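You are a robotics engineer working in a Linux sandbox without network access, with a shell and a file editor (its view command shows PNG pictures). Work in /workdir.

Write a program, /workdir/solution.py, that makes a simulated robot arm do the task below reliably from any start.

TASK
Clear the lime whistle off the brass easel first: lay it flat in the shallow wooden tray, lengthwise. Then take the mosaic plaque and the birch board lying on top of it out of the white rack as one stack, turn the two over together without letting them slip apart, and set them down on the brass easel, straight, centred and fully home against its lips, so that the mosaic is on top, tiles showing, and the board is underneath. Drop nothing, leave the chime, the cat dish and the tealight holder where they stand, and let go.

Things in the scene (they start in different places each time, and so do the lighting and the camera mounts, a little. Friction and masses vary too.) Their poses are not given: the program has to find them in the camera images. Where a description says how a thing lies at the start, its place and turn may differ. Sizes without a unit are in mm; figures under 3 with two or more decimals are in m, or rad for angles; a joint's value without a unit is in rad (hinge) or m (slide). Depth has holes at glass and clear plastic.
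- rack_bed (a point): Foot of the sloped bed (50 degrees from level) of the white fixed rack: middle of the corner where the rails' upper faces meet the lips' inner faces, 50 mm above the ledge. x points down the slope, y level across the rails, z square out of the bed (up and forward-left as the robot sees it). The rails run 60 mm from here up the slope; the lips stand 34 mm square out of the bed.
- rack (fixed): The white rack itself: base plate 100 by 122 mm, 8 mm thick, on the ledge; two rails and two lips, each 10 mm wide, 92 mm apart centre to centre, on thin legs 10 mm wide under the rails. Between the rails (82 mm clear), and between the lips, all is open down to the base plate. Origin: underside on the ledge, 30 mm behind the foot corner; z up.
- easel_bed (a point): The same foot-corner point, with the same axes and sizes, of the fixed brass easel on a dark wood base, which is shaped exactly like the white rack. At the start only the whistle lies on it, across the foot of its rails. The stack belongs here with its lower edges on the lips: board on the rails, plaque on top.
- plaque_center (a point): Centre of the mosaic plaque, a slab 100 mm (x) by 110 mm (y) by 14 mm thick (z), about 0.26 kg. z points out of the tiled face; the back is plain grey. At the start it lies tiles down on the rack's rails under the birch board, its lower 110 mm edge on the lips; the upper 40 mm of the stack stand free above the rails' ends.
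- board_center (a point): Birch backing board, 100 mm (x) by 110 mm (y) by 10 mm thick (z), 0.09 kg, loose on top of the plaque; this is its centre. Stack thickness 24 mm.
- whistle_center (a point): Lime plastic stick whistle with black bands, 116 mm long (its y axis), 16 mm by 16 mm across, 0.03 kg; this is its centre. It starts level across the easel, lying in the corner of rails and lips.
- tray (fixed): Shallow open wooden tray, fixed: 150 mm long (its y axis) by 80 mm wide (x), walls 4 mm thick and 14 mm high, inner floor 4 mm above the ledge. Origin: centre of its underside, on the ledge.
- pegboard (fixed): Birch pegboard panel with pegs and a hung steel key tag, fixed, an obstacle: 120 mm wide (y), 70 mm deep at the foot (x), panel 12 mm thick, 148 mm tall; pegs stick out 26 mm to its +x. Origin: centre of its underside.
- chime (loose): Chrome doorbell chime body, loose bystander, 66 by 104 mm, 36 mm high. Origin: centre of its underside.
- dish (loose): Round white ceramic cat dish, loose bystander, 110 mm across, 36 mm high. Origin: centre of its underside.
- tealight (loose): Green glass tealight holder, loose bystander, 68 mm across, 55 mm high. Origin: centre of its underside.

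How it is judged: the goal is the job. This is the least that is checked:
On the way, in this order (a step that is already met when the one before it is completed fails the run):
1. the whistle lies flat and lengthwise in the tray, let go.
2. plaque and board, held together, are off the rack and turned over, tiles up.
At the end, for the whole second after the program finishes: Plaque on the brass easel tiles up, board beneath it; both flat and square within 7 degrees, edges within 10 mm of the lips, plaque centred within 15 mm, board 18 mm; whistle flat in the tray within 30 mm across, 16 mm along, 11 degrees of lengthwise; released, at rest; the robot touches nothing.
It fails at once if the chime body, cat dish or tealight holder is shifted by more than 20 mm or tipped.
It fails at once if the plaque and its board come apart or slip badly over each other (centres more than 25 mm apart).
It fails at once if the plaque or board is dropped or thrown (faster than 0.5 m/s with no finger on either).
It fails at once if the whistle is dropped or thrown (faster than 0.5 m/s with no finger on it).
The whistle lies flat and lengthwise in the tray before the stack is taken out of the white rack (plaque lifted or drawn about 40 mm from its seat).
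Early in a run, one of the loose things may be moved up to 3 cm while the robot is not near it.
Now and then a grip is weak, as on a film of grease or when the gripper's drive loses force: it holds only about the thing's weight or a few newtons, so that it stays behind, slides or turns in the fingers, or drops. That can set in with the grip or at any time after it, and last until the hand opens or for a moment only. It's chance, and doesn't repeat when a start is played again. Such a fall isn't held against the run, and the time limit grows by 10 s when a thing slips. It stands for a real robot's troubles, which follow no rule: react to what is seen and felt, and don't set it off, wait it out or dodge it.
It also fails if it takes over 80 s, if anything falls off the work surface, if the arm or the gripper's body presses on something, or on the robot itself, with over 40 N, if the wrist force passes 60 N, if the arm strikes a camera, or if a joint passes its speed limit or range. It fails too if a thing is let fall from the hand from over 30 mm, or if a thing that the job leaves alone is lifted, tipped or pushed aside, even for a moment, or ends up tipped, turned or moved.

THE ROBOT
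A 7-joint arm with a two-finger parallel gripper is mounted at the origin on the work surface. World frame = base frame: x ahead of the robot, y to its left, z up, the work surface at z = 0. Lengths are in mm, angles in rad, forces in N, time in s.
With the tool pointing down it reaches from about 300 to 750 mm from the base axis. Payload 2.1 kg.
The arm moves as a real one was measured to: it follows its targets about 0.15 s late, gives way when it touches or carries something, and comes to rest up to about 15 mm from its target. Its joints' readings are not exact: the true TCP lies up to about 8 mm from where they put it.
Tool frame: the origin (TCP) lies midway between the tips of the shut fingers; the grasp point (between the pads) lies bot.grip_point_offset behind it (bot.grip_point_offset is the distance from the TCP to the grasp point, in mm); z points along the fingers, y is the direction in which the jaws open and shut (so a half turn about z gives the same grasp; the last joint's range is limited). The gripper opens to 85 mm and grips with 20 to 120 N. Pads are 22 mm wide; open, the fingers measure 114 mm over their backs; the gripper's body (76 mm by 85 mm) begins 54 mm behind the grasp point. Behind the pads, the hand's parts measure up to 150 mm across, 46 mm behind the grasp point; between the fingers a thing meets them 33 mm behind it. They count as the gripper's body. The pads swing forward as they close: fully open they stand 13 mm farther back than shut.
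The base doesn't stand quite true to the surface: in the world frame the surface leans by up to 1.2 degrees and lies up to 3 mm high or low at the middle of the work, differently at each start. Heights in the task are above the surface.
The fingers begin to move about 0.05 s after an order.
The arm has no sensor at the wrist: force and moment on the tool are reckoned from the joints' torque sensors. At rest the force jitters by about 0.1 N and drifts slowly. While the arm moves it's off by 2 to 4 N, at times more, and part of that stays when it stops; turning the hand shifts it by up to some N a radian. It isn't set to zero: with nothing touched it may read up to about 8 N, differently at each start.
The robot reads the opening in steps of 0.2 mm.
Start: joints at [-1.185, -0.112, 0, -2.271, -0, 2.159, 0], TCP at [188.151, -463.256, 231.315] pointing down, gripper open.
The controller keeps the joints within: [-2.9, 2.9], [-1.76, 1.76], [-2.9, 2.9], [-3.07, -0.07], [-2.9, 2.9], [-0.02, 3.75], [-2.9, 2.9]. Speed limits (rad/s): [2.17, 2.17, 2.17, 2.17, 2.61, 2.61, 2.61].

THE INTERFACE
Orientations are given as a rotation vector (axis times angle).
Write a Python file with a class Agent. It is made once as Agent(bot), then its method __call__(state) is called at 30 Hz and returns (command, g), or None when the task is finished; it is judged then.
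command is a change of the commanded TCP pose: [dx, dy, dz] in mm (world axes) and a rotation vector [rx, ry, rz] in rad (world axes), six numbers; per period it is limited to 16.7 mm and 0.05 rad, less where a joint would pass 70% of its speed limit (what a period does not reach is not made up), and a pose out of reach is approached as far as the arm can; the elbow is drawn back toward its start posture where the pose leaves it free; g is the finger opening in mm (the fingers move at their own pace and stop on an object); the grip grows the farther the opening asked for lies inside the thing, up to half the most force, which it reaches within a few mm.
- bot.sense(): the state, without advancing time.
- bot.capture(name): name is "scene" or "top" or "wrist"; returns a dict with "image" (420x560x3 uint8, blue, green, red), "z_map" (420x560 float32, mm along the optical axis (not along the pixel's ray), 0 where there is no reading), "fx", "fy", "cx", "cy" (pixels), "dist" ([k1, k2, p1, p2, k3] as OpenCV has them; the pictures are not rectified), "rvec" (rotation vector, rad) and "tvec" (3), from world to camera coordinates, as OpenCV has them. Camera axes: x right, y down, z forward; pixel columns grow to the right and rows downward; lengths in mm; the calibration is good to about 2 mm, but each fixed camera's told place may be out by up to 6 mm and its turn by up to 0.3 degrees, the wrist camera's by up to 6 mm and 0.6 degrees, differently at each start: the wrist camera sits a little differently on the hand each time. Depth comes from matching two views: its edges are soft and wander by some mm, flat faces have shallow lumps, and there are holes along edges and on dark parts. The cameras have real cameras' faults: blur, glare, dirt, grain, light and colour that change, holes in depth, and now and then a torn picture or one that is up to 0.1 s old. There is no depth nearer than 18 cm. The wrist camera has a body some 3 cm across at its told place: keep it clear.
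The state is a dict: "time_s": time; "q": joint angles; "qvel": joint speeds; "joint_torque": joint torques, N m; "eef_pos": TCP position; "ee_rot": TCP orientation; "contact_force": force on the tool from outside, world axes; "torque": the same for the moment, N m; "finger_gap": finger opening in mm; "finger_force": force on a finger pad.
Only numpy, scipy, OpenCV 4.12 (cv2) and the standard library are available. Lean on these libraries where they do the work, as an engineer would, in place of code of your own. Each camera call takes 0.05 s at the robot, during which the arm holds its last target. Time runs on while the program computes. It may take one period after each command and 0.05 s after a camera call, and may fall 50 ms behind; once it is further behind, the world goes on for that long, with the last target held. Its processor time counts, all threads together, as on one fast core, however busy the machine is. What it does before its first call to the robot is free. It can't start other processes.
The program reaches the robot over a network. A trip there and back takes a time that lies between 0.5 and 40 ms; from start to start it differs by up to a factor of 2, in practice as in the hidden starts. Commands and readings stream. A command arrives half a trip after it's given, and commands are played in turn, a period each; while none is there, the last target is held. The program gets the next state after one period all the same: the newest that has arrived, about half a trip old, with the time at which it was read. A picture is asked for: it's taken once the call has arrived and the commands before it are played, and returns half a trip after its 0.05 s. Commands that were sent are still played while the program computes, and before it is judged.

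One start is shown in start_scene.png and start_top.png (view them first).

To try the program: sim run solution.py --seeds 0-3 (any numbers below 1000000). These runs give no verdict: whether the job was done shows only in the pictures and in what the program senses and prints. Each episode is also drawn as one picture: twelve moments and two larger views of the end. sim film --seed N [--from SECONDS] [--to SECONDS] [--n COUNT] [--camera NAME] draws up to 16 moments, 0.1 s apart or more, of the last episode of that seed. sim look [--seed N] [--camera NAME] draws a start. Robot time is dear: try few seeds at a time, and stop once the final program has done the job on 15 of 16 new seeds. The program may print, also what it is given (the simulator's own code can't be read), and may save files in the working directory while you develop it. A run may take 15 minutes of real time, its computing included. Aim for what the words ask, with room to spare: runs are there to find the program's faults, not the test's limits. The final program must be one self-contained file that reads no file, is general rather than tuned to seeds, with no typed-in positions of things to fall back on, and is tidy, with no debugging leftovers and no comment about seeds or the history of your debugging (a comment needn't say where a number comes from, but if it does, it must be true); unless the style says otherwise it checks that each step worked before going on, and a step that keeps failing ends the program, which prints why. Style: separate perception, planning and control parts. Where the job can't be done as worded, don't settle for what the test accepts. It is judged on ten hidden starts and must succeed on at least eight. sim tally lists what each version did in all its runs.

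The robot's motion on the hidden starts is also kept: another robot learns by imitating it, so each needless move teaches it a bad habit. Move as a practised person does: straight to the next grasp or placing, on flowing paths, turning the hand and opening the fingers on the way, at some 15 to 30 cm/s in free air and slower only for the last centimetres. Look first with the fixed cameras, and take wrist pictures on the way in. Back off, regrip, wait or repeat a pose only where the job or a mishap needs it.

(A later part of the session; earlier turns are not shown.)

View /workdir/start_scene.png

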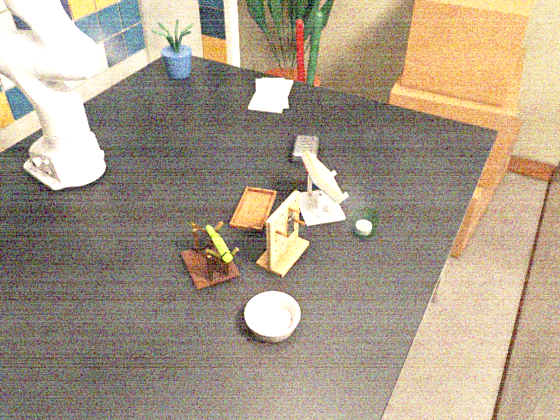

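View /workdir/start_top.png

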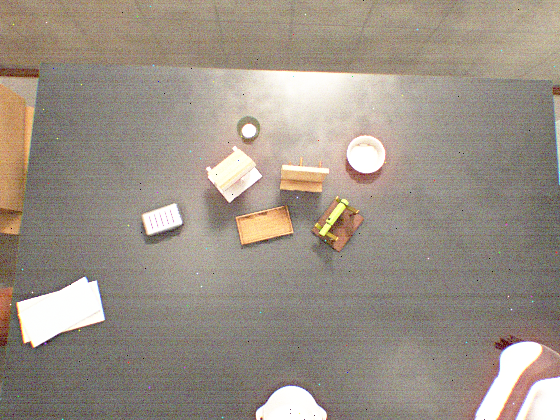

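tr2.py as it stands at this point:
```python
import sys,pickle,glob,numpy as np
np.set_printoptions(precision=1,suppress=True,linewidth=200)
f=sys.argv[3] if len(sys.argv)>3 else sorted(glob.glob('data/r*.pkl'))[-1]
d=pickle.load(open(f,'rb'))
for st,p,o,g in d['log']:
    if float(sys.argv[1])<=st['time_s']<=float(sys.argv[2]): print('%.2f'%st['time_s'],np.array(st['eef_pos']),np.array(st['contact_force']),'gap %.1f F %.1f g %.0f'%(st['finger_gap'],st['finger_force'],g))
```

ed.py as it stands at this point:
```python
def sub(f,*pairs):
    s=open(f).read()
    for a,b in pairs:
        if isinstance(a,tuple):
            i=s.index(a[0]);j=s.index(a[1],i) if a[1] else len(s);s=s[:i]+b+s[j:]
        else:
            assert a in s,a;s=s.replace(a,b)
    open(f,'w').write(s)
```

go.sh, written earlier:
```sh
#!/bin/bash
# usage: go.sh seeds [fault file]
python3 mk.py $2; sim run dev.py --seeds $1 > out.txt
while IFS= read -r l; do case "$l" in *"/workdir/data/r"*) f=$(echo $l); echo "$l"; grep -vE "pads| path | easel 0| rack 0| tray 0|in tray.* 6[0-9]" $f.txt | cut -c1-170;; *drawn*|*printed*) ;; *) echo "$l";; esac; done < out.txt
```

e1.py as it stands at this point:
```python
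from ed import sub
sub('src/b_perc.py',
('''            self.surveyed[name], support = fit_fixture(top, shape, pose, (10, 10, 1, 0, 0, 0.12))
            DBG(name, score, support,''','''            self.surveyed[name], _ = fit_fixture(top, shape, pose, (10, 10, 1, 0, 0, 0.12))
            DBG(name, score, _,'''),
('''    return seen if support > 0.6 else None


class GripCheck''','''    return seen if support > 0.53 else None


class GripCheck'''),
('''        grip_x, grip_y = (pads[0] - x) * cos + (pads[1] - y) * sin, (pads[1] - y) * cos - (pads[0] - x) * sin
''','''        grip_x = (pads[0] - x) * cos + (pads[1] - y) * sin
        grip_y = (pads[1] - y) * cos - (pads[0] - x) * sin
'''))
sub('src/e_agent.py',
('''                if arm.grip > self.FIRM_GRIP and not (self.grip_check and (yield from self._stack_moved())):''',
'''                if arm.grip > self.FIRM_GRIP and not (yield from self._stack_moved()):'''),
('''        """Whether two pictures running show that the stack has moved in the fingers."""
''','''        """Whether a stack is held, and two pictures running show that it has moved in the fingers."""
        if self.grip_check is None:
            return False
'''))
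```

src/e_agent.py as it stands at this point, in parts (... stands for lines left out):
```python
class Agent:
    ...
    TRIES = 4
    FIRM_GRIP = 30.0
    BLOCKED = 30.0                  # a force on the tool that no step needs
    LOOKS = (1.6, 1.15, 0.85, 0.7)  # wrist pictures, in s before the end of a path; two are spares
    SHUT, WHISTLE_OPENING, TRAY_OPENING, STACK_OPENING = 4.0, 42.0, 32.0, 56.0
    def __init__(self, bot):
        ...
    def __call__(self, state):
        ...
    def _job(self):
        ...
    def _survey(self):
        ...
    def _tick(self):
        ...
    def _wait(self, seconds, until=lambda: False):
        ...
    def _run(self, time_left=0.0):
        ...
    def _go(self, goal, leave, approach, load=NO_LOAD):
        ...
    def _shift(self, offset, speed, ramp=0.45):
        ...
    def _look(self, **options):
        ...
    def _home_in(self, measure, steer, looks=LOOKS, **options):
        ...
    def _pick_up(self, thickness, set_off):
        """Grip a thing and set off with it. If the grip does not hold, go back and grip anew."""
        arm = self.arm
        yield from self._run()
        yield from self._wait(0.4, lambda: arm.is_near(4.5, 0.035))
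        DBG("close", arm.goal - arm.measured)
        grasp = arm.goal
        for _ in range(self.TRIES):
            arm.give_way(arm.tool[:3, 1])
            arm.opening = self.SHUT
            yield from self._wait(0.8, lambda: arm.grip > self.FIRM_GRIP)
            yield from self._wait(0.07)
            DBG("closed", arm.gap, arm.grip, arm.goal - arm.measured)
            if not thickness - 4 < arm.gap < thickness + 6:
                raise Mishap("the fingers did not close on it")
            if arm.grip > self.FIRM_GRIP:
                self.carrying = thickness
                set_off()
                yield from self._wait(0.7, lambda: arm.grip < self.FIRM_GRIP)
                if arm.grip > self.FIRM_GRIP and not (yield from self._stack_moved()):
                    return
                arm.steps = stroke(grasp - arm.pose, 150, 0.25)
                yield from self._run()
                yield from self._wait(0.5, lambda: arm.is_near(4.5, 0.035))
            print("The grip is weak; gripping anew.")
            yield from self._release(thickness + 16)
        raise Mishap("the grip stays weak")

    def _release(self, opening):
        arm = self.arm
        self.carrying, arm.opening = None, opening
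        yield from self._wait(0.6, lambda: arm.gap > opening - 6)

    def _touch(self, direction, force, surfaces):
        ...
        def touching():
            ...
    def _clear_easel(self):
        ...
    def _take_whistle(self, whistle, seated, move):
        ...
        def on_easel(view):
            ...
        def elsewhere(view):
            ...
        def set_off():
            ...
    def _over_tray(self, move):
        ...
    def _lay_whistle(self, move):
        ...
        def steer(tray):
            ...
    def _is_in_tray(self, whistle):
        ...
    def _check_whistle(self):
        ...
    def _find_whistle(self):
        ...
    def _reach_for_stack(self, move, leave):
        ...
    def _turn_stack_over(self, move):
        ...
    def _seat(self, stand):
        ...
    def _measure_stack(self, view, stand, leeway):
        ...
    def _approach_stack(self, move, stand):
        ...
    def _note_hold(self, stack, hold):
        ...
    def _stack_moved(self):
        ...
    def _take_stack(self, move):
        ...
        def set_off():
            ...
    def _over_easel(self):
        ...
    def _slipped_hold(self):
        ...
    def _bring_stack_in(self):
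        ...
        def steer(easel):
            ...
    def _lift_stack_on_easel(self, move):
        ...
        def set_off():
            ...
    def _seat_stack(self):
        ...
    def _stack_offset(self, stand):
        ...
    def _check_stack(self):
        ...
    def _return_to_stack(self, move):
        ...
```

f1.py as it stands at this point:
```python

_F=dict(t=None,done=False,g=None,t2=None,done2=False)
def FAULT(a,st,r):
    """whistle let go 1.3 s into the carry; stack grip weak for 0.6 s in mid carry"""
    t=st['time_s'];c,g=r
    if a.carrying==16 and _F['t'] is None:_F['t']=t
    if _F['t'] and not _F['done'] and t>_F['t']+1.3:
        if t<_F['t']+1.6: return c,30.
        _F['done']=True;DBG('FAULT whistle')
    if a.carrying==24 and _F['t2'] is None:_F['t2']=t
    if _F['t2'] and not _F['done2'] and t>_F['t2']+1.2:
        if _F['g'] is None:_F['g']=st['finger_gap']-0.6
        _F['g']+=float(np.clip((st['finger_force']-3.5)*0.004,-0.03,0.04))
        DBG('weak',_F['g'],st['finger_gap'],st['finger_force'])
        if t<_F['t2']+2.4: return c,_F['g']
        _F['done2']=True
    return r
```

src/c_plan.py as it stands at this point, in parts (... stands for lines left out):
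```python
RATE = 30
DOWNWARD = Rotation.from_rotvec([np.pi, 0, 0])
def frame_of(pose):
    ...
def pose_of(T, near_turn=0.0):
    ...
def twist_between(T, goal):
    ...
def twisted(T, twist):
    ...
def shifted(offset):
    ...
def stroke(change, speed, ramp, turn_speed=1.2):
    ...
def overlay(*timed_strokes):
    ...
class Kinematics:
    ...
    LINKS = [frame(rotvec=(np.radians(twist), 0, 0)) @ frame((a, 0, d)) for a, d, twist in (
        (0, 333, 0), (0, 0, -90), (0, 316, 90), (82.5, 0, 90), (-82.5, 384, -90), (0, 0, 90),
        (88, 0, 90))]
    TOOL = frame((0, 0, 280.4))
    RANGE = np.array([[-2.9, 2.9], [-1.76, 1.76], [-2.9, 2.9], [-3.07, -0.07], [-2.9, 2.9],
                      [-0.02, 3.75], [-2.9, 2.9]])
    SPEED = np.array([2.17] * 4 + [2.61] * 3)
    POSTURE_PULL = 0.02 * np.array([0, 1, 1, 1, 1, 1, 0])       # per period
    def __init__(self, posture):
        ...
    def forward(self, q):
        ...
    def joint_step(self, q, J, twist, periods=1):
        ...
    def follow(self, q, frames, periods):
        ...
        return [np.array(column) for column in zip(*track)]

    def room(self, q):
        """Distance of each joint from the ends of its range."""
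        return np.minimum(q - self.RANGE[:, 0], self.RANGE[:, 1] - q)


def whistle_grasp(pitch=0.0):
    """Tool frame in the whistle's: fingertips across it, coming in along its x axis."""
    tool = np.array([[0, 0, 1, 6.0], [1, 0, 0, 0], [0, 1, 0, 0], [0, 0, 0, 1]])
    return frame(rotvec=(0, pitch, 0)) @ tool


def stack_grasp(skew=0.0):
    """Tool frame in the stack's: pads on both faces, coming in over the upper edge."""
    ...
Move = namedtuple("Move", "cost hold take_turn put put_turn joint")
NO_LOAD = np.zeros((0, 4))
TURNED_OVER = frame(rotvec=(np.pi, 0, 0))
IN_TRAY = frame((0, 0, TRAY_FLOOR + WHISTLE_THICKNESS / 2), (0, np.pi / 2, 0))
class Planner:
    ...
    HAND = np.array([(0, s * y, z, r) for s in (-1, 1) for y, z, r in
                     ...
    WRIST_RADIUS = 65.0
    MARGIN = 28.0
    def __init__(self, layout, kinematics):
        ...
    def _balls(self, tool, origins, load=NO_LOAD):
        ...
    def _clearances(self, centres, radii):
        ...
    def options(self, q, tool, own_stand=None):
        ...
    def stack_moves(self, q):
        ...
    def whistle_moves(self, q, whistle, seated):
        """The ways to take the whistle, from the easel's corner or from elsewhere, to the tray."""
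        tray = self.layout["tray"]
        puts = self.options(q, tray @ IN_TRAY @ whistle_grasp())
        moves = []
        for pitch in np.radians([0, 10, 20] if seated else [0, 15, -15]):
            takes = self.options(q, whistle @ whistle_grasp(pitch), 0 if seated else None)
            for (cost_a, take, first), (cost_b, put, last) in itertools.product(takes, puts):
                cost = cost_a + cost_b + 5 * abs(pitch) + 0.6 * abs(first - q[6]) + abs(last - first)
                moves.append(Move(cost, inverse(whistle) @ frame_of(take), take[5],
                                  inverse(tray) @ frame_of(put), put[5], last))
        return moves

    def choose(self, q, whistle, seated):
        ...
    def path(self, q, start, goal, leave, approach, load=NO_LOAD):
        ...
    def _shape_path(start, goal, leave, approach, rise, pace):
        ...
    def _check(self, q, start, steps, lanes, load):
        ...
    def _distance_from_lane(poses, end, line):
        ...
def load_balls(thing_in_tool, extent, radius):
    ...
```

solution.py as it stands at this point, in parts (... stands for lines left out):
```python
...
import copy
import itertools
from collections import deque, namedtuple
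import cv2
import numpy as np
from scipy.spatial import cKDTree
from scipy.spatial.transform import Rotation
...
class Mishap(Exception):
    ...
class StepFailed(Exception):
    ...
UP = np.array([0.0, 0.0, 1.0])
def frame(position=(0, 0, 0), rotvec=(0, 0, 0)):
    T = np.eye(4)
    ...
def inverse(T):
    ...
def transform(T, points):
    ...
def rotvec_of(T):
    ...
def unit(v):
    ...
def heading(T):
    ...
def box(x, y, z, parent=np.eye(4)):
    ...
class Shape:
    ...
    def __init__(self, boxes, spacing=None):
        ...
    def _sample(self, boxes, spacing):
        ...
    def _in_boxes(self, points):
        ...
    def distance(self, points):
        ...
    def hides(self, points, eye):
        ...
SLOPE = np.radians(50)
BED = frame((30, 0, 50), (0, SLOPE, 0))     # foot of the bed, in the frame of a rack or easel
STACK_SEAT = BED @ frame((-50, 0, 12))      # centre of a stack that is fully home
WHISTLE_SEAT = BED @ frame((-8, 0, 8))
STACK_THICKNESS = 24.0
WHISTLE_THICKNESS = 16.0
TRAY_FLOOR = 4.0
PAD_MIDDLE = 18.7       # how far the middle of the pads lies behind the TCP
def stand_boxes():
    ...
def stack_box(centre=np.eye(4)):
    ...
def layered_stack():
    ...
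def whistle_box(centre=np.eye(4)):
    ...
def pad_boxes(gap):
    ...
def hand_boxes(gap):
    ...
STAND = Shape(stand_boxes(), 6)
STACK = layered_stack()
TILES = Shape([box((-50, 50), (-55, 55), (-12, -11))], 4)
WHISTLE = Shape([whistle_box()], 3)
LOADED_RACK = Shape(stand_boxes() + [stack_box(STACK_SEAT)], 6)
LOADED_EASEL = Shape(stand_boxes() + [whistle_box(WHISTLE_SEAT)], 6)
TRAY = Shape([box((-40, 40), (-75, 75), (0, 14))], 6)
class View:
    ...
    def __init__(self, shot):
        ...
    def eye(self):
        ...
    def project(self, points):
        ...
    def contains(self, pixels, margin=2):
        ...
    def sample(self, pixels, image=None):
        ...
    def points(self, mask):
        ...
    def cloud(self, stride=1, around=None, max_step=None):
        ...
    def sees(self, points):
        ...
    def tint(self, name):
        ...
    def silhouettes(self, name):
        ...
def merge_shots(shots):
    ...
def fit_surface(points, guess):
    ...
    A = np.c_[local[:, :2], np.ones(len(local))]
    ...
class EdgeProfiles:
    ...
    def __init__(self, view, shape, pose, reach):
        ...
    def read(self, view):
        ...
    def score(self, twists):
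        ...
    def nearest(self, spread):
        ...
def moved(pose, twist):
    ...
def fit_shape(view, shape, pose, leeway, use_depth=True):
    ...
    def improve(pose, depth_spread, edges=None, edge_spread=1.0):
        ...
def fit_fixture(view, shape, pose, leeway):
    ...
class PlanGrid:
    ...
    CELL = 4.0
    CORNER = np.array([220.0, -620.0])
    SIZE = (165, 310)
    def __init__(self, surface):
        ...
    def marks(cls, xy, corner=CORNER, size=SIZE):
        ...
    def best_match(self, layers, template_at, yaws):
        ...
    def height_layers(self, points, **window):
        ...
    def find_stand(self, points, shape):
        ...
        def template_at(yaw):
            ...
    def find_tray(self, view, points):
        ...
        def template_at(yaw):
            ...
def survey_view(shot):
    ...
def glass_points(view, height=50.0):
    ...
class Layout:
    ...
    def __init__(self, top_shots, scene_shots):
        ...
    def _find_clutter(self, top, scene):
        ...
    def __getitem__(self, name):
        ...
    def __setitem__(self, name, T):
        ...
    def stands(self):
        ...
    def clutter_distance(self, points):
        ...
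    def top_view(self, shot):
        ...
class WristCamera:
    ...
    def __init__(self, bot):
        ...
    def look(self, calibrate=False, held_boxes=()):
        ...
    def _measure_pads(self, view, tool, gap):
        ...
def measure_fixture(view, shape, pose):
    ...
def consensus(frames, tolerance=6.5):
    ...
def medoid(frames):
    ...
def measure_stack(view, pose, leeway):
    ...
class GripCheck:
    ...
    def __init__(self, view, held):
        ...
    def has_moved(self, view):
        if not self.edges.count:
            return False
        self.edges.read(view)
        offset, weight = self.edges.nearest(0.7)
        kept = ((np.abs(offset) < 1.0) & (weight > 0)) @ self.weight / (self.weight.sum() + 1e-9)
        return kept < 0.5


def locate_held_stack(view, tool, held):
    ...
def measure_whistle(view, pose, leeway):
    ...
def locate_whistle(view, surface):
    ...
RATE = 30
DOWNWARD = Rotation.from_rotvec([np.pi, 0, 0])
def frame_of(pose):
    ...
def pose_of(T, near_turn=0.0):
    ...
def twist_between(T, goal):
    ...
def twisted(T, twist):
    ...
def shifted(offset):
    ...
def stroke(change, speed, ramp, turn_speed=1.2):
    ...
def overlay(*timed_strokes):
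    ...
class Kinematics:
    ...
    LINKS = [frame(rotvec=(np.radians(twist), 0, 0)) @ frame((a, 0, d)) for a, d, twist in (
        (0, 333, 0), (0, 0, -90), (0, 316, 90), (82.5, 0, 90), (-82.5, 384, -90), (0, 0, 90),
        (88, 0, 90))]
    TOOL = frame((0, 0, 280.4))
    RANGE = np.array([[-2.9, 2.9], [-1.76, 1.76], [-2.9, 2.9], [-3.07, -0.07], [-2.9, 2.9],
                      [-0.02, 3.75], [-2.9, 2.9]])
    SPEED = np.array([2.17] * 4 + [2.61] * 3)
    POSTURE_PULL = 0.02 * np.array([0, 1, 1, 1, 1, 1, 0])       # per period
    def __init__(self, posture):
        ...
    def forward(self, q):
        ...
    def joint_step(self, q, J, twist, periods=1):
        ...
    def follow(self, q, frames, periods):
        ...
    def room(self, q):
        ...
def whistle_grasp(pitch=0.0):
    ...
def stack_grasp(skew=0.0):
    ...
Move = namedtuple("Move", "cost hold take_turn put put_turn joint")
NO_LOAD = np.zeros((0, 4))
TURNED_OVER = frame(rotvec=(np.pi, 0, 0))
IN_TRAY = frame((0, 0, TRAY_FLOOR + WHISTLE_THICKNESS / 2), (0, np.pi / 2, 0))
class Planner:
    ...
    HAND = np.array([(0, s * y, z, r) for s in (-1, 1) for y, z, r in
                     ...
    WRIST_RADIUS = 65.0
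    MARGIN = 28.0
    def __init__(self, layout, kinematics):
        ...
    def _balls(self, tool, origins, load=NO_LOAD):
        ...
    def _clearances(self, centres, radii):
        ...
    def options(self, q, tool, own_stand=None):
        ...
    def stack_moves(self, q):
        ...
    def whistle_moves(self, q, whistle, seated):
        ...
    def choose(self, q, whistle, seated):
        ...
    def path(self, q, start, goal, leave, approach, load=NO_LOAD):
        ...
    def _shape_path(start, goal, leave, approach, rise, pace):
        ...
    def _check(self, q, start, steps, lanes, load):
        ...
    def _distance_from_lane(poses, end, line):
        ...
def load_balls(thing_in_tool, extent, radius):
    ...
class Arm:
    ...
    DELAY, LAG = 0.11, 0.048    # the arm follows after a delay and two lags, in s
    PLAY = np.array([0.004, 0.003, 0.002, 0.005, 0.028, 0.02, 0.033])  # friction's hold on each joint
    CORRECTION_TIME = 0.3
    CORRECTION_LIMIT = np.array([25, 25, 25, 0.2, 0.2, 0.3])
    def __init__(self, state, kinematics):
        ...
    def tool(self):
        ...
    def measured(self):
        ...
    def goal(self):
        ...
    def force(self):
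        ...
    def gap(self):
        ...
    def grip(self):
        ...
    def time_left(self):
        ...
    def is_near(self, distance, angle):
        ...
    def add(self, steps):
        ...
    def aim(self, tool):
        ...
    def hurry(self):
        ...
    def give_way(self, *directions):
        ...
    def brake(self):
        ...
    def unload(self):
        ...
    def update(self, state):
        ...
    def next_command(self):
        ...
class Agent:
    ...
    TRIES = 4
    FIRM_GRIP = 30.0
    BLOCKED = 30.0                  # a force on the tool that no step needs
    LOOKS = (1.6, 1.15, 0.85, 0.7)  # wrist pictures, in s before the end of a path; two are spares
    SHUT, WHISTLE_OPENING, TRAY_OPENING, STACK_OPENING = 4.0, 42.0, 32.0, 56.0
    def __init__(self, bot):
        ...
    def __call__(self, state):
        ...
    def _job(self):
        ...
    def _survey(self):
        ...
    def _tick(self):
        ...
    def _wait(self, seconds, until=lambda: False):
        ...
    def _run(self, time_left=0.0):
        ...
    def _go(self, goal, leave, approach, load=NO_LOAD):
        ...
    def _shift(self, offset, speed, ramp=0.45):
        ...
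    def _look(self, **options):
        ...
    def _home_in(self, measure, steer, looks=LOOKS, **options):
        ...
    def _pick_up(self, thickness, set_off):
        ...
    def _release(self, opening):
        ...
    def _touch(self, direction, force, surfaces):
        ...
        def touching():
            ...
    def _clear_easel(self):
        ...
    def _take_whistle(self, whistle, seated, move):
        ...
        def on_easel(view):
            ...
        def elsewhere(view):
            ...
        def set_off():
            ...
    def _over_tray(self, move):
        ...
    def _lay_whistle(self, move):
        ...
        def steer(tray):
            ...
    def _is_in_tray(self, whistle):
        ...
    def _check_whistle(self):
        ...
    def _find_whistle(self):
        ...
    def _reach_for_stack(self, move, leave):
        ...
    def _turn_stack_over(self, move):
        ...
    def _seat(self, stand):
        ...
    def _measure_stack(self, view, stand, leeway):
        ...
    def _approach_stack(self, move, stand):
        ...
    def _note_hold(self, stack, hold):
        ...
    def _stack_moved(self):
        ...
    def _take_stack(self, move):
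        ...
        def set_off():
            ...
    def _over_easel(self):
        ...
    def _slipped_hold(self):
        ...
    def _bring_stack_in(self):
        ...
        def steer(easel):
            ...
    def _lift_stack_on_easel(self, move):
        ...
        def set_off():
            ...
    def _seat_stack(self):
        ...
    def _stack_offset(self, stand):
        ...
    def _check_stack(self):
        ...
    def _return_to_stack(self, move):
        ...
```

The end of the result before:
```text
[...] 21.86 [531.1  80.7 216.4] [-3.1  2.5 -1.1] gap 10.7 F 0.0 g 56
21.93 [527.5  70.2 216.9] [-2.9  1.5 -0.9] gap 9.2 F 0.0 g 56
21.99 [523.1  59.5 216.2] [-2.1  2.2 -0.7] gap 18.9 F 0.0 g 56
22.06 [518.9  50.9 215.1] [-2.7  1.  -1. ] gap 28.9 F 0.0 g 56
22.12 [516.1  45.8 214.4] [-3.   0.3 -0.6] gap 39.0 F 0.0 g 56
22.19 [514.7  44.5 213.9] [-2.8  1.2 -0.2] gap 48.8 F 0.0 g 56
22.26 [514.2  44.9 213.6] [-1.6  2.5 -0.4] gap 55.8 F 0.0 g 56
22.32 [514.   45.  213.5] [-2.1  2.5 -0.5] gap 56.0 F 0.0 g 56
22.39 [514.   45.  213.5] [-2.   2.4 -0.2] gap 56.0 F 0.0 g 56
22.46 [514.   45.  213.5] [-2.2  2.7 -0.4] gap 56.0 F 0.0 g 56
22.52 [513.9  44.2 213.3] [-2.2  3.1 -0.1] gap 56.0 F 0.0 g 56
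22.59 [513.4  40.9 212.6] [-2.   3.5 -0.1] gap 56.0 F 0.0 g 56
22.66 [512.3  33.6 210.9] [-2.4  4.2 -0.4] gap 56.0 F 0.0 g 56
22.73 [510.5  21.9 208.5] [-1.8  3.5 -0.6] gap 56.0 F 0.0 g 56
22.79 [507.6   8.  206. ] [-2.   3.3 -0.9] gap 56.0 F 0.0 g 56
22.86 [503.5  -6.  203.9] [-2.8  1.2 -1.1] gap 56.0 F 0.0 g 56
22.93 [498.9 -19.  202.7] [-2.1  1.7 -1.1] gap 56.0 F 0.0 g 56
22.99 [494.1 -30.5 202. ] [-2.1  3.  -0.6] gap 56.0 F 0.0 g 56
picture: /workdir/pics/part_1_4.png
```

```bash
cd /workdir && python3 - <<'E'
import pickle,glob,numpy as np
np.set_printoptions(precision=1,suppress=True)
d=pickle.load(open(sorted(glob.glob('data/r*.pkl'))[-1],'rb'))
for st,p,o,g in d['log']:
    if np.linalg.norm(st['contact_force'])>9: print('%.2f'%st['time_s'],np.array(st['eef_pos']),np.array(st['contact_force']),st['finger_gap'],round(st['finger_force']),g)
E
python3 tr2.py 4.95 5.7
```

View /workdir/pics/part_1_4.png

```text
4.58 [ 498.6 -108.    61.6] [-4.5  2.3 11.7] 18.761999999999997 6 4.0
6.71 [ 486.6 -101.8   76.4] [-39.2  -3.4  81.4] 22.101 44 42.0
9.61 [ 499.9 -108.3   61.4] [-4.2 -3.9 10.8] 18.761999999999997 7 4.0
10.47 [ 500.  -108.7   61.1] [-2.7  0.3 16.2] 18.761999999999997 9 4.0
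14.97 [470.4  58.   13. ] [-0.6  0.6  9.4] 14.31 63 32.0
20.02 [601.4 323.  123.6] [-0.8 -1.  -9.2] 23.372999999999998 59 4.0
4.97 [ 498.5 -104.7   61.4] [-0.7 -0.9 -1. ] gap 15.7 F 7.3 g 4
5.01 [ 497.8 -103.6   60.9] [-1.  -0.7 -1.8] gap 15.9 F 7.2 g 4
5.04 [ 497.5 -102.9   60.6] [-1.5 -1.2 -2.2] gap 15.9 F 7.2 g 4
5.08 [ 497.3 -102.6   60.5] [-1.5 -0.9 -2.1] gap 15.9 F 7.2 g 4
5.11 [ 497.3 -102.7   60.4] [-1.2 -0.1 -2.2] gap 15.9 F 7.1 g 32
5.14 [ 497.2 -102.9   60.4] [-0.2  1.1 -0.9] gap 15.9 F 7.1 g 32
5.17 [ 497.3 -102.9   60.5] [-0.7  0.8 -1.5] gap 15.9 F 7.1 g 32
5.21 [ 497.4 -103.4   60.4] [-1.  -0.2 -2.3] gap 19.4 F 0.0 g 32
5.24 [ 497.3 -104.5   60.2] [-1.4 -0.8 -2.1] gap 24.2 F 0.0 g 32
5.28 [ 497.2 -105.5   60.1] [-1.6 -1.2 -1.4] gap 29.1 F 0.0 g 4
5.31 [ 497.  -106.4   60. ] [-1.3 -1.  -1.5] gap 31.6 F 0.0 g 4
5.34 [ 496.9 -107.1   59.9] [-1.6 -0.9 -2.1] gap 32.0 F 0.0 g 4
5.38 [ 496.8 -107.6   59.9] [-1.6 -0.3 -1.8] gap 28.5 F 0.0 g 4
5.41 [ 496.7 -107.9   59.9] [-1.7 -0.3 -1.7] gap 23.7 F 0.3 g 4
5.44 [ 497.9 -107.1   61.3] [-0.7  4.9  3.7] gap 18.8 F 3.6 g 4
5.47 [ 499.2 -106.2   62.7] [-3.3 -4.1  0.7] gap 14.3 F 58.8 g 4
5.51 [ 499.7 -106.6   63.3] [-0.8 -0.6 -1. ] gap 14.3 F 61.3 g 4
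5.54 [ 499.7 -106.8   63.2] [-1.6 -1.2 -2.7] gap 14.3 F 61.3 g 4
5.58 [ 499.4 -107.    63. ] [-0.7  0.2 -1.7] gap 14.3 F 61.4 g 4
5.61 [ 499.4 -107.1   63. ] [-0.9  0.6 -0.9] gap 14.3 F 61.5 g 4
5.64 [ 499.4 -107.    62.9] [-0.5  0.4 -1.4] gap 14.3 F 61.5 g 4
5.67 [ 499.4 -107.    62.9] [-0.5 -0.2 -1.2] gap 14.3 F 61.5 g 4
```

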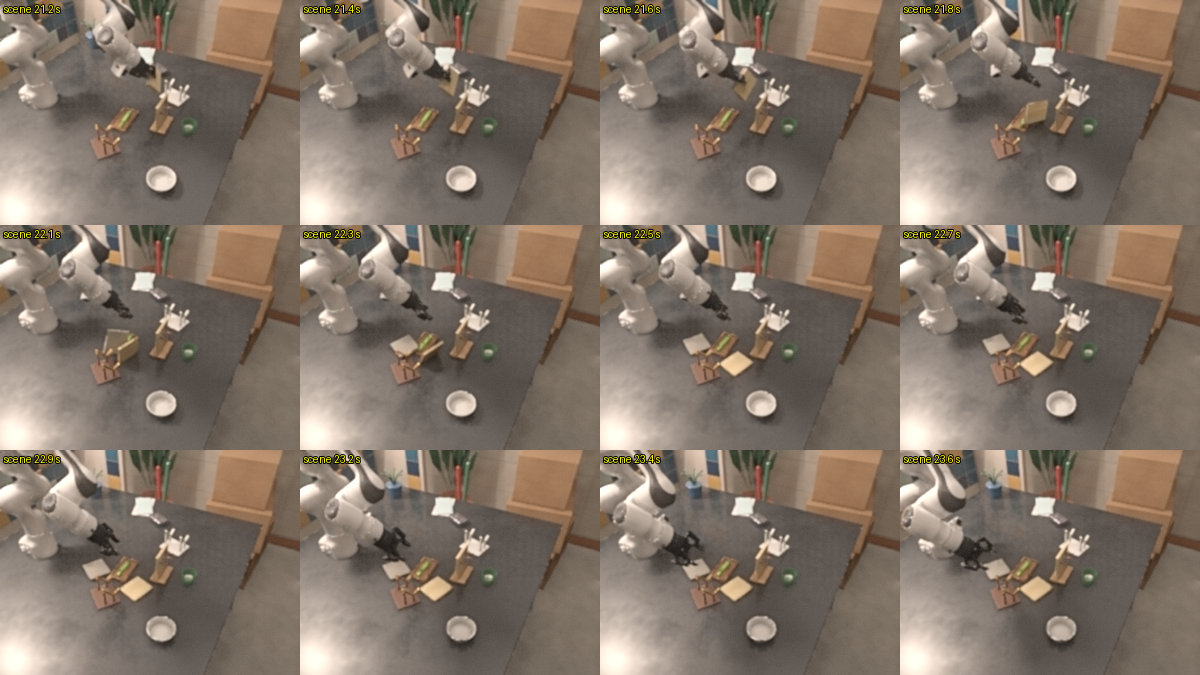

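```bash
cd /workdir && cat > e1.py <<'E'
from ed import sub
sub('src/e_agent.py',
('''                arm.steps = stroke(grasp - arm.pose, 150, 0.25)
                yield from self._run()
                yield from self._wait(0.5, lambda: arm.is_near(4.5, 0.035))
''','''                yield from self._put_back(grasp)
'''),
('''    def _release(self, opening):''','''    def _put_back(self, grasp):
        """Return a weakly held thing to where it was gripped. Stop at once if it falls out."""
        arm = self.arm
        arm.steps = stroke(grasp - arm.pose, 100, 0.25)
        try:
            yield from self._run()
            yield from self._wait(0.5, lambda: arm.is_near(4.5, 0.035))
        except Mishap:
            arm.unload()
            raise

    def _release(self, opening):'''))
E
python3 e1.py
cat > f1.py <<'E'

_F=dict(t=None,done=False,g=None,t2=None,done2=False)
def FAULT(a,st,r):
    """whistle let go in mid carry; stack grip weak for a moment in mid carry"""
    t=st['time_s'];c,g=r
    if a.carrying!=16:
        if _F['t'] and t>_F['t']+1.5:_F['done']=True
        _F['t']=None
    elif _F['t'] is None:_F['t']=t
    if _F['t'] and not _F['done'] and _F['t']+1.5<t<_F['t']+1.66:
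        DBG('FAULT whistle',st['eef_pos']);return c,22.
    if a.carrying==24 and _F['t2'] is None:_F['t2']=t
    if _F['t2'] and not _F['done2'] and t>_F['t2']+1.1:
        if _F['g'] is None:_F['g']=st['finger_gap']+0.2;_F['t3']=t
        if t>_F['t3']+0.2:_F['g']+=float(np.clip((st['finger_force']-8)*0.002,-0.02,0.03))
        DBG('weak',_F['g'],st['finger_gap'],st['finger_force'])
        if t<_F['t2']+2.2: return c,_F['g']
        _F['done2']=True
    return r
E
./go.sh 5 f1.py | awk '!/weak 2/ || NR%3==0'
```

```text
seed 5: ran (28.41 s, 0.75 s of it while the program computed)
  peaks (forces smoothed over 0.04 s; joint_speed as a share of its limit): {'wrist_N': 23.03, 'joint_speed': 0.42}
    Whistle: it slipped out of the fingers; trying again.
    The grip is weak; gripping anew.
    The grip is weak; gripping anew.
    /workdir/data/r1799216691_526_-11
0.00 plan 2.66 -0.68 -1.31 0.56 -4.02 -0.63 [-20.  -8.]
3.88 fixture [479.47 343.     6.2 ] 51.02 moved [4.16 0.59 0.35] 0.83
3.88 whistle [0. 0. 0.] [0. 0. 0.] 120 [-58.  61.]
4.34 fixture [483.12 344.48   6.99] 51.42 moved [3.65 1.48 0.79] 0.75
4.34 whistle [0. 0. 0.] [0. 0. 0.] 121 [-59.  61.]
5.44 close [-1.19 -0.18  0.82 -0.01 -0.01  0.  ]
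5.78 closed 16.69 59.07 [-4.15 -0.39 -0.45 -0.01  0.    0.  ]
7.31 FAULT whistle [509.34 196.25 130.79]
7.34 FAULT whistle [509.75 188.12 130.76]
7.38 FAULT whistle [510.11 179.71 130.64]
7.41 FAULT whistle [510.42 171.1  130.43]
7.51 fixture [533.7  -11.12   1.75] 14.87 moved [ 8.07 -4.7   0.77] 0.0
7.61 MISHAP it slipped out of the fingers
8.54 blob [486.05 126.56  11.65] [ 20.58 118.33  21.31] 0.43
8.54 plan 0.02 -0.86 -1.31 0.56 -4.02 -0.62 [ 0. -8.]
8.54 in tray [ -2.85 136.08   4.72] [ 0.43 -0.9   0.08]
9.17 blob [486.01 127.04  11.75] [ 20.29 118.47  21.23] 0.44
9.63 blob [484.75 132.58  12.87] [ 20.87 113.25  21.39] 0.36
10.77 close [-2.95 -1.06 -2.83 -0.01  0.01  0.  ]
11.10 closed 14.47 60.0 [-4.32 -1.61 -2.3  -0.01  0.01  0.  ]
12.00 closed 14.31 62.22 [ 0.21 -0.16 -2.07  0.    0.   -0.  ]
12.90 closed 14.47 61.31 [ 1.52  0.02 -1.98 -0.    0.    0.  ]
13.63 fixture [525.63  -6.41   0.55] 14.87 moved [-0.    0.01 -0.42] 0.0
14.10 fixture [527.93 -10.4    0.75] 14.84 moved [ 2.31 -3.98 -0.22] 1.0
14.40 fixture [526.23 -11.47   0.3 ] 14.85 moved [-1.7  -1.07 -0.45] 1.0
15.60 touch True [0.54 0.86 3.95] [ -3.79  -0.71 -10.47   0.01   0.01   0.  ]
16.53 fixture [525.73 -11.07   0.16] 14.84 moved [-0.5   0.4  -0.14] 1.0
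16.53 whistle [ 0.   -0.    3.83] [-0.56 -0.    0.  ] 118 [-59.  58.]
16.53 in tray [ 3.83 -0.5  12.  ] [-0.01  1.    0.  ]
18.67 fixture [ 604.96 -243.19   -3.64] 43.92 moved [-1.28 -8.03  1.01] 0.89
18.67 stack [-0.15  1.02 -0.2 ] [-0.    0.    0.16] 0.86
19.12 fixture [ 604.23 -242.38   -4.88] 44.19 moved [-0.73  0.82 -1.24] 0.83
19.12 stack [-1.18  1.29 -0.31] [ 0.   -0.   -0.03] 0.7
20.23 close [ 0.03  2.17 -0.54  0.   -0.   -0.  ]
20.59 closed 23.37 59.24 [-0.09  3.37 -0.66  0.   -0.   -0.01]
21.39 kept 0.65
21.78 weak 23.57 23.37 59.26
21.88 weak 23.57 23.37 59.25
21.98 weak 23.63 23.69 28.47
22.08 weak 23.72 23.69 24.54
22.18 weak 23.8 23.85 18.59
22.28 weak 23.84 23.85 13.4
22.38 weak 23.86 23.85 10.55
22.48 weak 23.87 23.85 9.16
22.58 weak 23.87 23.85 8.52
22.68 weak 23.88 23.85 8.24
22.78 weak 23.88 23.85 8.12
23.68 fixture [480.57 337.72   2.9 ] 50.92 moved [-2.55 -6.76 -4.09] 0.83
24.15 fixture [484.35 340.84   5.68] 51.15 moved [3.78 3.12 2.79] 0.75
24.38 top slip 0.32 -2.5 -2.5 0.0
24.38 top fine [ 4.42  4.45 -0.  ] 0.27 0.94
25.67 touch True [-8.02 -5.97  9.7 ] [ 1.25  0.07 -6.22  0.    0.   -0.  ]
25.67 seat [-1.18 -0.79 -2.27]
26.97 fixture [483.07 341.02   6.56] 50.57 moved [-1.28  0.18  0.88] 0.83
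26.97 stack [-0.2 -3.3 -0. ] [-0.    0.   -0.04] 0.96
1 run
```

```bash
cd /workdir && python3 tr2.py 10.95 12.5 | cut -c1-90;  python3 - <<'E'
import pickle,glob,numpy as np
np.set_printoptions(precision=1,suppress=True)
d=pickle.load(open(sorted(glob.glob('data/r*.pkl'))[-1],'rb'))
for st,p,o,g in d['log']:
    if np.linalg.norm(st['contact_force'])>12: print('%.2f'%st['time_s'],np.array(st['eef_pos']),np.array(st['contact_force']),st['finger_gap'],round(st['finger_force']),g)
E
ls -t pics | head -2
```

```text
10.97 [491.4 129.3   4.4] [-0.2 -2.7  1.1] gap 23.7 F 0.0 g 4
11.00 [491.5 129.3   4.5] [ 0.3 -2.1  1.6] gap 18.8 F 0.6 g 4
11.03 [491.9 129.5   4.7] [-7.2 -3.3 12.9] gap 14.5 F 60.5 g 4
11.07 [492.3 129.7   5.1] [ 0.6 -2.6  0.8] gap 14.5 F 60.0 g 4
11.10 [492.4 129.7   5. ] [ 0.4 -2.6  0.4] gap 14.5 F 60.0 g 4
11.13 [492.3 129.7   4.9] [ 0.2 -2.7  0.2] gap 14.5 F 60.0 g 4
11.17 [492.2 129.7   4.8] [-0.2 -2.8  0.9] gap 14.5 F 60.0 g 4
11.20 [492.2 129.7   4.8] [ 0.1 -2.8  1.1] gap 14.5 F 60.1 g 4
11.23 [492.2 129.7   4.8] [ 0.2 -3.1  1.5] gap 14.5 F 60.2 g 4
11.27 [492.2 129.7   4.8] [-0.  -3.   2.1] gap 14.5 F 60.3 g 4
11.30 [492.1 129.7   4.6] [ 0.4 -2.7  1.6] gap 15.4 F 20.3 g 4
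11.33 [491.9 129.6   4.4] [ 1.2 -2.7  4. ] gap 15.9 F 8.2 g 4
11.37 [491.8 129.6   4.3] [ 0.9 -2.7  4.5] gap 15.9 F 3.9 g 4
11.40 [491.4 129.4   4.2] [ 0.8 -2.4  7.2] gap 16.1 F 4.2 g 4
11.43 [491.4 129.4   4.3] [ 0.6 -2.7  4.9] gap 16.1 F 2.6 g 4
11.47 [491.4 129.5   4.3] [ 0.9 -2.2  4.8] gap 16.1 F 2.7 g 4
11.50 [491.4 129.5   4.3] [ 0.4 -2.7  4.6] gap 16.1 F 2.4 g 4
11.53 [491.4 129.4   4.3] [ 0.7 -2.6  5.1] gap 16.1 F 2.7 g 4
11.57 [491.4 129.5   4.3] [ 0.7 -2.5  5.1] gap 16.1 F 2.9 g 32
11.60 [491.4 129.5   4.3] [ 0.5 -2.5  5.2] gap 16.1 F 2.7 g 32
11.63 [491.4 129.5   4.3] [ 0.8 -2.2  5.2] gap 16.1 F 2.8 g 32
11.67 [491.1 129.2   4.2] [-6.  -7.  12.1] gap 19.4 F 5.6 g 32
11.70 [489.5 127.7   3.9] [-13.8  -6.7  22.6] gap 24.3 F 11.8 g 32
11.73 [487.4 126.2   4.1] [-4.6 -5.8  3.3] gap 29.3 F 1.7 g 4
11.77 [486.6 125.6   4. ] [-1.7 -3.1 -0.1] gap 31.8 F 0.0 g 4
11.80 [486.5 125.6   3.9] [ 0.  -4.4  1.4] gap 32.0 F 1.3 g 4
11.83 [487.1 126.1   4.1] [ 0.7 -1.9  0.9] gap 28.5 F 0.4 g 4
11.87 [487.5 126.8   4.3] [ 0.3 -2.5  0.6] gap 23.7 F 0.8 g 4
11.90 [487.7 127.5   4.5] [ 0.5 -2.4  0.4] gap 18.8 F 0.6 g 4
11.93 [487.8 128.1   4.7] [-5.1 -5.2 10. ] gap 14.3 F 60.0 g 4
11.97 [488.  128.2   5.1] [ 0.3 -2.5 -0.3] gap 14.3 F 60.5 g 4
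12.00 [487.8 128.3   4.8] [-3.  -3.7  9.9] gap 14.3 F 62.2 g 4
12.03 [487.8 128.2   4.8] [-1.7 -3.2  5.5] gap 14.3 F 61.6 g 4
12.07 [487.8 128.2   4.8] [-1.7 -3.2  5.3] gap 14.3 F 61.6 g 4
12.10 [487.8 128.2   4.8] [-1.8 -3.1  5.7] gap 14.3 F 61.7 g 4
12.13 [487.8 128.2   4.8] [ 0.3 -2.4  3.2] gap 14.3 F 61.9 g 4
12.17 [487.8 128.2   4.8] [ 0.2 -2.3  3.4] gap 14.3 F 61.9 g 4
12.20 [487.6 128.1   4.5] [ 0.7 -1.7  4.5] gap 15.4 F 25.8 g 4
12.23 [487.5 128.1   4.4] [ 0.2 -2.1  4.3] gap 15.6 F 21.3 g 4
12.27 [487.4 128.    4.4] [ 0.4 -2.   6. ] gap 15.6 F 19.5 g 4
12.30 [487.4 128.    4.4] [ 0.3 -2.2  5.8] gap 15.6 F 19.0 g 4
12.33 [487.4 128.    4.4] [ 0.  -2.2  6.1] gap 15.6 F 18.8 g 4
12.37 [487.4 128.    4.4] [ 0.2 -2.2  6. ] gap 15.6 F 18.7 g 4
12.40 [487.4 128.    4.4] [ 0.3 -2.4  5.8] gap 15.6 F 18.7 g 4
12.43 [487.4 128.    4.4] [ 0.2 -2.4  5.6] gap 15.6 F 18.7 g 4
12.47 [487.4 128.    4.4] [ 0.2 -2.4  5.3] gap 15.6 F 18.6 g 32
12.50 [487.5 128.    4.4] [-0.1 -2.8  5.1] gap 15.6 F 18.7 g 32
5.67 [505.5 369.9  62.6] [ -6.6 -11.6   9.5] 18.921 21 4.0
11.03 [491.9 129.5   4.7] [-7.2 -3.3 12.9] 14.469 60 4.0
11.67 [491.1 129.2   4.2] [-6.  -7.  12.1] 19.398 6 32.0
11.70 [489.5 127.7   3.9] [-13.8  -6.7  22.6] 24.326999999999998 12 32.0
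11.93 [487.8 128.1   4.7] [-5.1 -5.2 10. ] 14.31 60 4.0
12.57 [487.3 127.8   4.3] [-7.  -6.9  9.7] 19.08 5 32.0
12.60 [485.8 126.4   3.8] [-16.8  -8.6  29.8] 23.85 16 32.0
12.63 [483.8 124.9   4. ] [-9.  -8.3  8.8] 28.779 4 4.0
12.83 [486.3 127.7   4.7] [-11.4  -7.2  21.6] 14.469 61 4.0
12.90 [486.5 128.1   4.7] [-5.3 -3.8 16.1] 14.469 61 4.0
25.63 [477.3 344.6 112.6] [ -9.  -11.5   5.3] 23.372999999999998 61 4.0
25.67 [477.3 344.6 112.7] [ -8.9 -12.3   7.6] 23.372999999999998 62 56.0
25.70 [477.3 344.6 112.6] [ -8.6 -12.1   7.8] 23.372999999999998 62 56.0
25.73 [477.2 344.6 112.6] [ -9.3 -13.2   9.1] 23.372999999999998 62 56.0
film_21_5.png
part_1_4.png
```

```bash
cd /workdir && cat > e1.py <<'E'
from ed import sub
sub('src/c_plan.py',
('''def whistle_grasp(pitch=0.0):
    """Tool frame in the whistle's: fingertips across it, coming in along its x axis."""
    tool = np.array([[0, 0, 1, 6.0],''','''def whistle_grasp(depth, pitch=0.0):
    """Tool frame in the whistle's: fingertips across it, `depth` past its middle along its x axis."""
    tool = np.array([[0, 0, 1, depth],'''),
('''        puts = self.options(q, tray @ IN_TRAY @ whistle_grasp())
''','''        depth = 6.0 if seated else 2.0      # off the easel, the fingertips must clear the ground
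        puts = self.options(q, tray @ IN_TRAY @ whistle_grasp(depth))
'''),
('whistle @ whistle_grasp(pitch)','whistle @ whistle_grasp(depth, pitch)'))
E
python3 e1.py
cat > f1.py <<'E'

_F=dict(t=None,n=0,g=None,done2=False,chk=0)
_cs=Agent._check_stack
def _cs2(s):
    yield from _cs(s)
    _F['chk']+=1
    if _F['chk']==1: raise Mishap('injected check failure')
Agent._check_stack=_cs2
def FAULT(a,st,r):
    """first stack grip weak; second weak for a moment in mid carry"""
    t=st['time_s'];c,g=r
    if a.carrying!=24: _F['t']=None;_F['g']=None;return r
    if _F['t'] is None:_F['t']=t;_F['n']+=1;_F['gap']=st['finger_gap']
    if _F['n']==1 and t>_F['t']+0.3: return c,_F['gap']+0.58
    if _F['n']>1 and not _F['done2'] and t>_F['t']+1.0:
        if _F['g'] is None:_F['g']=_F['gap']+0.42;_F['t3']=t
        if t>_F['t3']+0.2:_F['g']+=float(np.clip((st['finger_force']-3.6)*0.0025,-0.02,0.03))
        DBG('weak',_F['g'],st['finger_gap'],st['finger_force'])
        if t<_F['t']+2.2: return c,_F['g']
        _F['done2']=True
    return r
E
./go.sh 6 f1.py | awk '!/weak 2/ || NR%3==0'
```

```text
seed 6: ran (30.43 s, 1.34 s of it while the program computed)
  peaks (forces smoothed over 0.04 s; joint_speed as a share of its limit): {'wrist_N': 8.46, 'joint_speed': 0.59}
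    The grip is weak; gripping anew.
    The stack has slipped in the fingers; measuring it anew.
    Stack: injected check failure; trying again.
    /workdir/data/r1799216777_443_-97
0.00 plan 1.74 -0.59 -1.27 0.56 -3.37 -0.54 [-0. -8.]
3.02 fixture [ 665.31 -232.93    3.61] 57.83 moved [-0.89 -3.19  5.54] 0.73
3.02 whistle [0. 0. 0.] [ 0. -0. -0.] 122 [-56.  65.]
3.56 fixture [ 667.87 -234.55    3.09] 57.28 moved [ 2.57 -1.62 -0.52] 0.69
3.56 whistle [ 0.  0. -0.] [ 0. -0.  0.] 121 [-57.  63.]
4.72 close [ 1.14  3.13 -1.16  0.   -0.   -0.  ]
5.05 closed 14.15 60.65 [-2.43  2.13 -3.93 -0.    0.01 -0.  ]
6.45 fixture [ 443.19 -103.09    5.2 ] 18.45 moved [ 4.37 -3.27 -0.69] 1.0
6.92 fixture [443.5  -97.7    7.89] 18.73 moved [0.31 5.39 2.69] 0.8
8.48 touch True [-0.75  0.29  5.28] [ -4.91   0.86 -10.37   0.     0.01  -0.  ]
9.42 fixture [444.24 -94.4    7.31] 19.04 moved [ 0.74  3.3  -0.59] 0.81
9.42 whistle [ 0.   -0.    3.82] [-0.12 -0.    0.  ] 116 [-62.  53.]
9.42 in tray [ 3.83 -4.5  12.  ] [-0.  1.  0.]
10.93 fixture [539.55 274.93   6.5 ] 81.59 moved [-0.11  0.62 -0.1 ] 0.65
10.93 stack [-0.32 -2.56 -0.75] [ 0.   -0.    0.01] 0.52
11.39 fixture [543.39 274.44   7.01] 81.71 moved [ 3.84 -0.49  0.51] 0.72
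11.39 stack [-0.37 -1.6  -0.74] [-0.  -0.  -0.1] 0.55
11.70 fixture [543.89 274.13   6.65] 81.0 moved [ 0.5  -0.31 -0.36] 0.71
11.70 stack [-0.14  3.46 -0.66] [-0.   -0.    0.12] 0.85
12.63 close [-3.04  3.16  0.21  0.    0.    0.  ]
13.00 closed 23.37 59.33 [-1.85  0.42  0.52  0.    0.    0.  ]
14.14 closed 23.37 59.81 [-3.68  1.34 -1.78  0.    0.01  0.01]
15.05 kept 0.58
15.15 weak 23.79 23.37 59.87
15.25 weak 23.79 23.37 59.87
15.35 weak 23.79 23.53 39.45
15.45 weak 23.87 23.85 13.77
15.55 weak 23.92 23.85 8.43
15.65 weak 23.94 24.01 5.1
15.75 weak 23.95 24.01 3.88
15.85 weak 23.95 24.01 3.6
15.95 weak 23.95 24.01 3.49
16.05 weak 23.94 24.01 3.42
16.15 weak 23.94 24.01 3.4
16.25 weak 23.94 24.01 3.38
16.35 weak 23.94 24.01 3.35
17.15 fixture [ 673.54 -239.58    8.74] 57.13 moved [ 5.67 -5.03  5.65] 0.96
17.62 fixture [ 671.65 -236.64    4.81] 57.1 moved [-1.89  2.94 -3.92] 0.74
17.86 top slip 0.67 -10.0 7.5 14.0
17.86 top fine [ 0.44  4.01 -0.  ] 11.18 0.92
18.61 top slip 0.66 -2.5 5.0 0.0
18.61 top fine [ 0.24  3.97 -0.  ] 7.82 0.91
19.45 top slip 0.64 -7.5 -5.0 0.0
19.45 top fine [-1.98 -0.32  0.  ] 3.47 0.95
21.41 touch True [-0.75 -3.55  5.26] [  2.57   3.63 -11.97  -0.     0.     0.02]
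21.41 seat [-1.39  0.06 -0.69]
22.71 fixture [ 669.69 -235.17    3.06] 57.03 moved [-1.97  1.47 -1.75] 0.77
22.71 stack [-0.81  1.67  0.23] [-0.   -0.    1.24] 0.97
22.71 MISHAP injected check failure
23.34 fixture [ 669.33 -235.13    2.33] 57.79 moved [-0.36  0.03 -0.73] 0.66
23.34 stack [-0.9   3.18  0.97] [ 0.   -0.    1.47] 0.92
23.55 fixture [ 668.37 -235.76    2.23] 57.19 moved [-0.95 -0.63 -0.11] 0.78
23.55 stack [-0.1  -0.01  0.17] [ 0.   -0.    0.19] 0.85
24.02 fixture [ 669.17 -235.39    2.94] 57.36 moved [0.79 0.37 0.71] 0.71
24.02 stack [-0.34  0.92  0.22] [ 0.   -0.    0.18] 0.88
25.18 close [ 3.38  0.78 -0.64  0.   -0.   -0.  ]
25.54 closed 23.37 60.55 [ 0.39  2.57 -1.57  0.    0.01 -0.  ]
26.34 kept 0.88
27.68 touch True [-1.35 -0.59  6.33] [ 2.84  0.9  -9.02  0.   -0.01 -0.03]
27.68 seat [-1.03 -1.84 -1.8 ]
28.98 fixture [ 669.13 -236.02    2.84] 57.06 moved [-0.04 -0.63 -0.11] 0.73
28.98 stack [-0.08 -0.54  0.18] [-0.   -0.    0.36] 0.89
1 run
```

```bash
cd /workdir && sed -i 's/return kept < 0.5/return kept < 0.42/' src/b_perc.py && python3 mk.py && grep -nE "DBG|seed|open\(|pickle" solution.py; awk 'length>105{print FILENAME": "FNR": "$0}' solution.py; python3 - <<'E'
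import ast
src=open('/workdir/solution.py').read();t=ast.parse(src)
for f in ast.walk(t):
    if isinstance(f,ast.FunctionDef):
        st={n.id for n in ast.walk(f) if isinstance(n,ast.Name) and isinstance(n.ctx,ast.Store)}|{a.arg for a in f.args.args}
        ld={n.id for n in ast.walk(f) if isinstance(n,ast.Name) and isinstance(n.ctx,ast.Load)}
        u=st-ld-{'_','self'}
        if u: print(f.name,u)
import re
for n in {f.name for f in ast.walk(t) if isinstance(f,(ast.FunctionDef,ast.ClassDef))}|set(re.findall(r'(?m)^\s*([A-Z_]{2,})\b.*=',src)):
    if len(re.findall(r'\b%s\b'%n,src))<2: print('unused',n)
E
sim run solution.py --seeds 100-103
```

```text
locate_whistle {'count'}
unused __getitem__
unused __setitem__
unused __call__
seed 100: ran (21.9 s, 0.66 s of it while the program computed)
  peaks (forces smoothed over 0.04 s; joint_speed as a share of its limit): {'wrist_N': 11.33, 'joint_speed': 0.47}
seed 101: ran (21.67 s, 0.69 s of it while the program computed)
  peaks (forces smoothed over 0.04 s; joint_speed as a share of its limit): {'wrist_N': 7.92, 'joint_speed': 0.53}
seed 102: ran (21.46 s, 0.5 s of it while the program computed)
  peaks (forces smoothed over 0.04 s; joint_speed as a share of its limit): {'wrist_N': 10.1, 'joint_speed': 0.41}
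seed 103: ran (8.97 s, 0.5 s of it while the program computed)
  peaks (forces smoothed over 0.04 s; joint_speed as a share of its limit): {'wrist_N': 50.32, 'joint_speed': 0.44}
  printed:
    Whistle: the hand ran into something; trying again.
    Stopped: the hand is blocked while it carries the whistle.
seed 100 drawn, picture: /workdir/pics/film_26_100.png
seed 101 drawn, picture: /workdir/pics/film_26_101.png
seed 102 drawn, picture: /workdir/pics/film_26_102.png
seed 103 drawn, picture: /workdir/pics/film_26_103.png
4 run
```

View /workdir/pics/film_26_103.png

```bash
cd /workdir && sim film --seed 103 --from 6.2 --to 8.6 --n 12 --camera wrist
```

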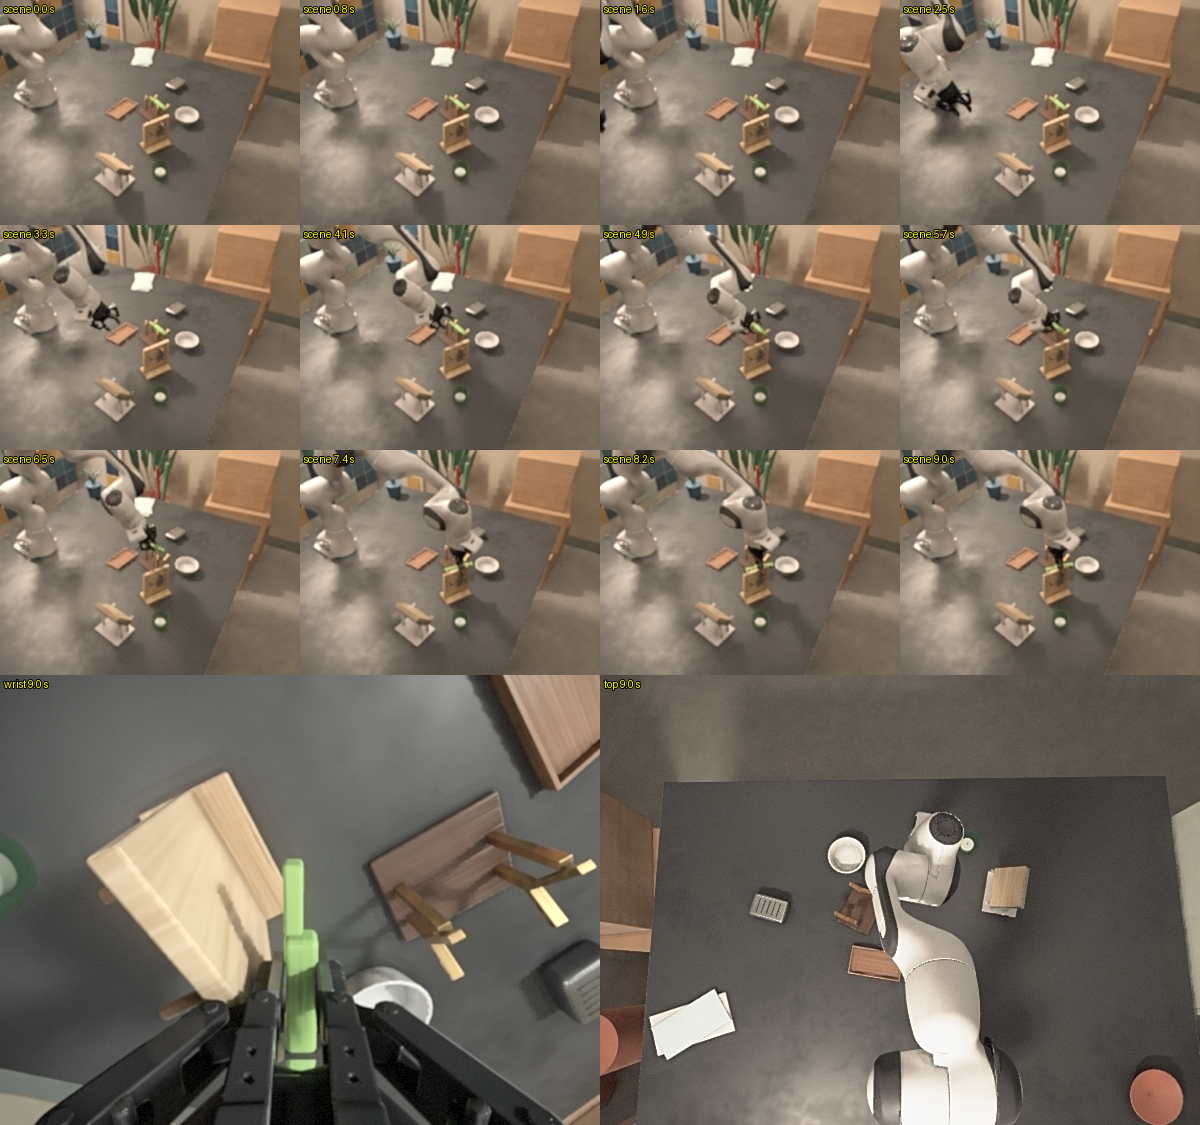

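```text
picture: /workdir/pics/part_2_103.png
```

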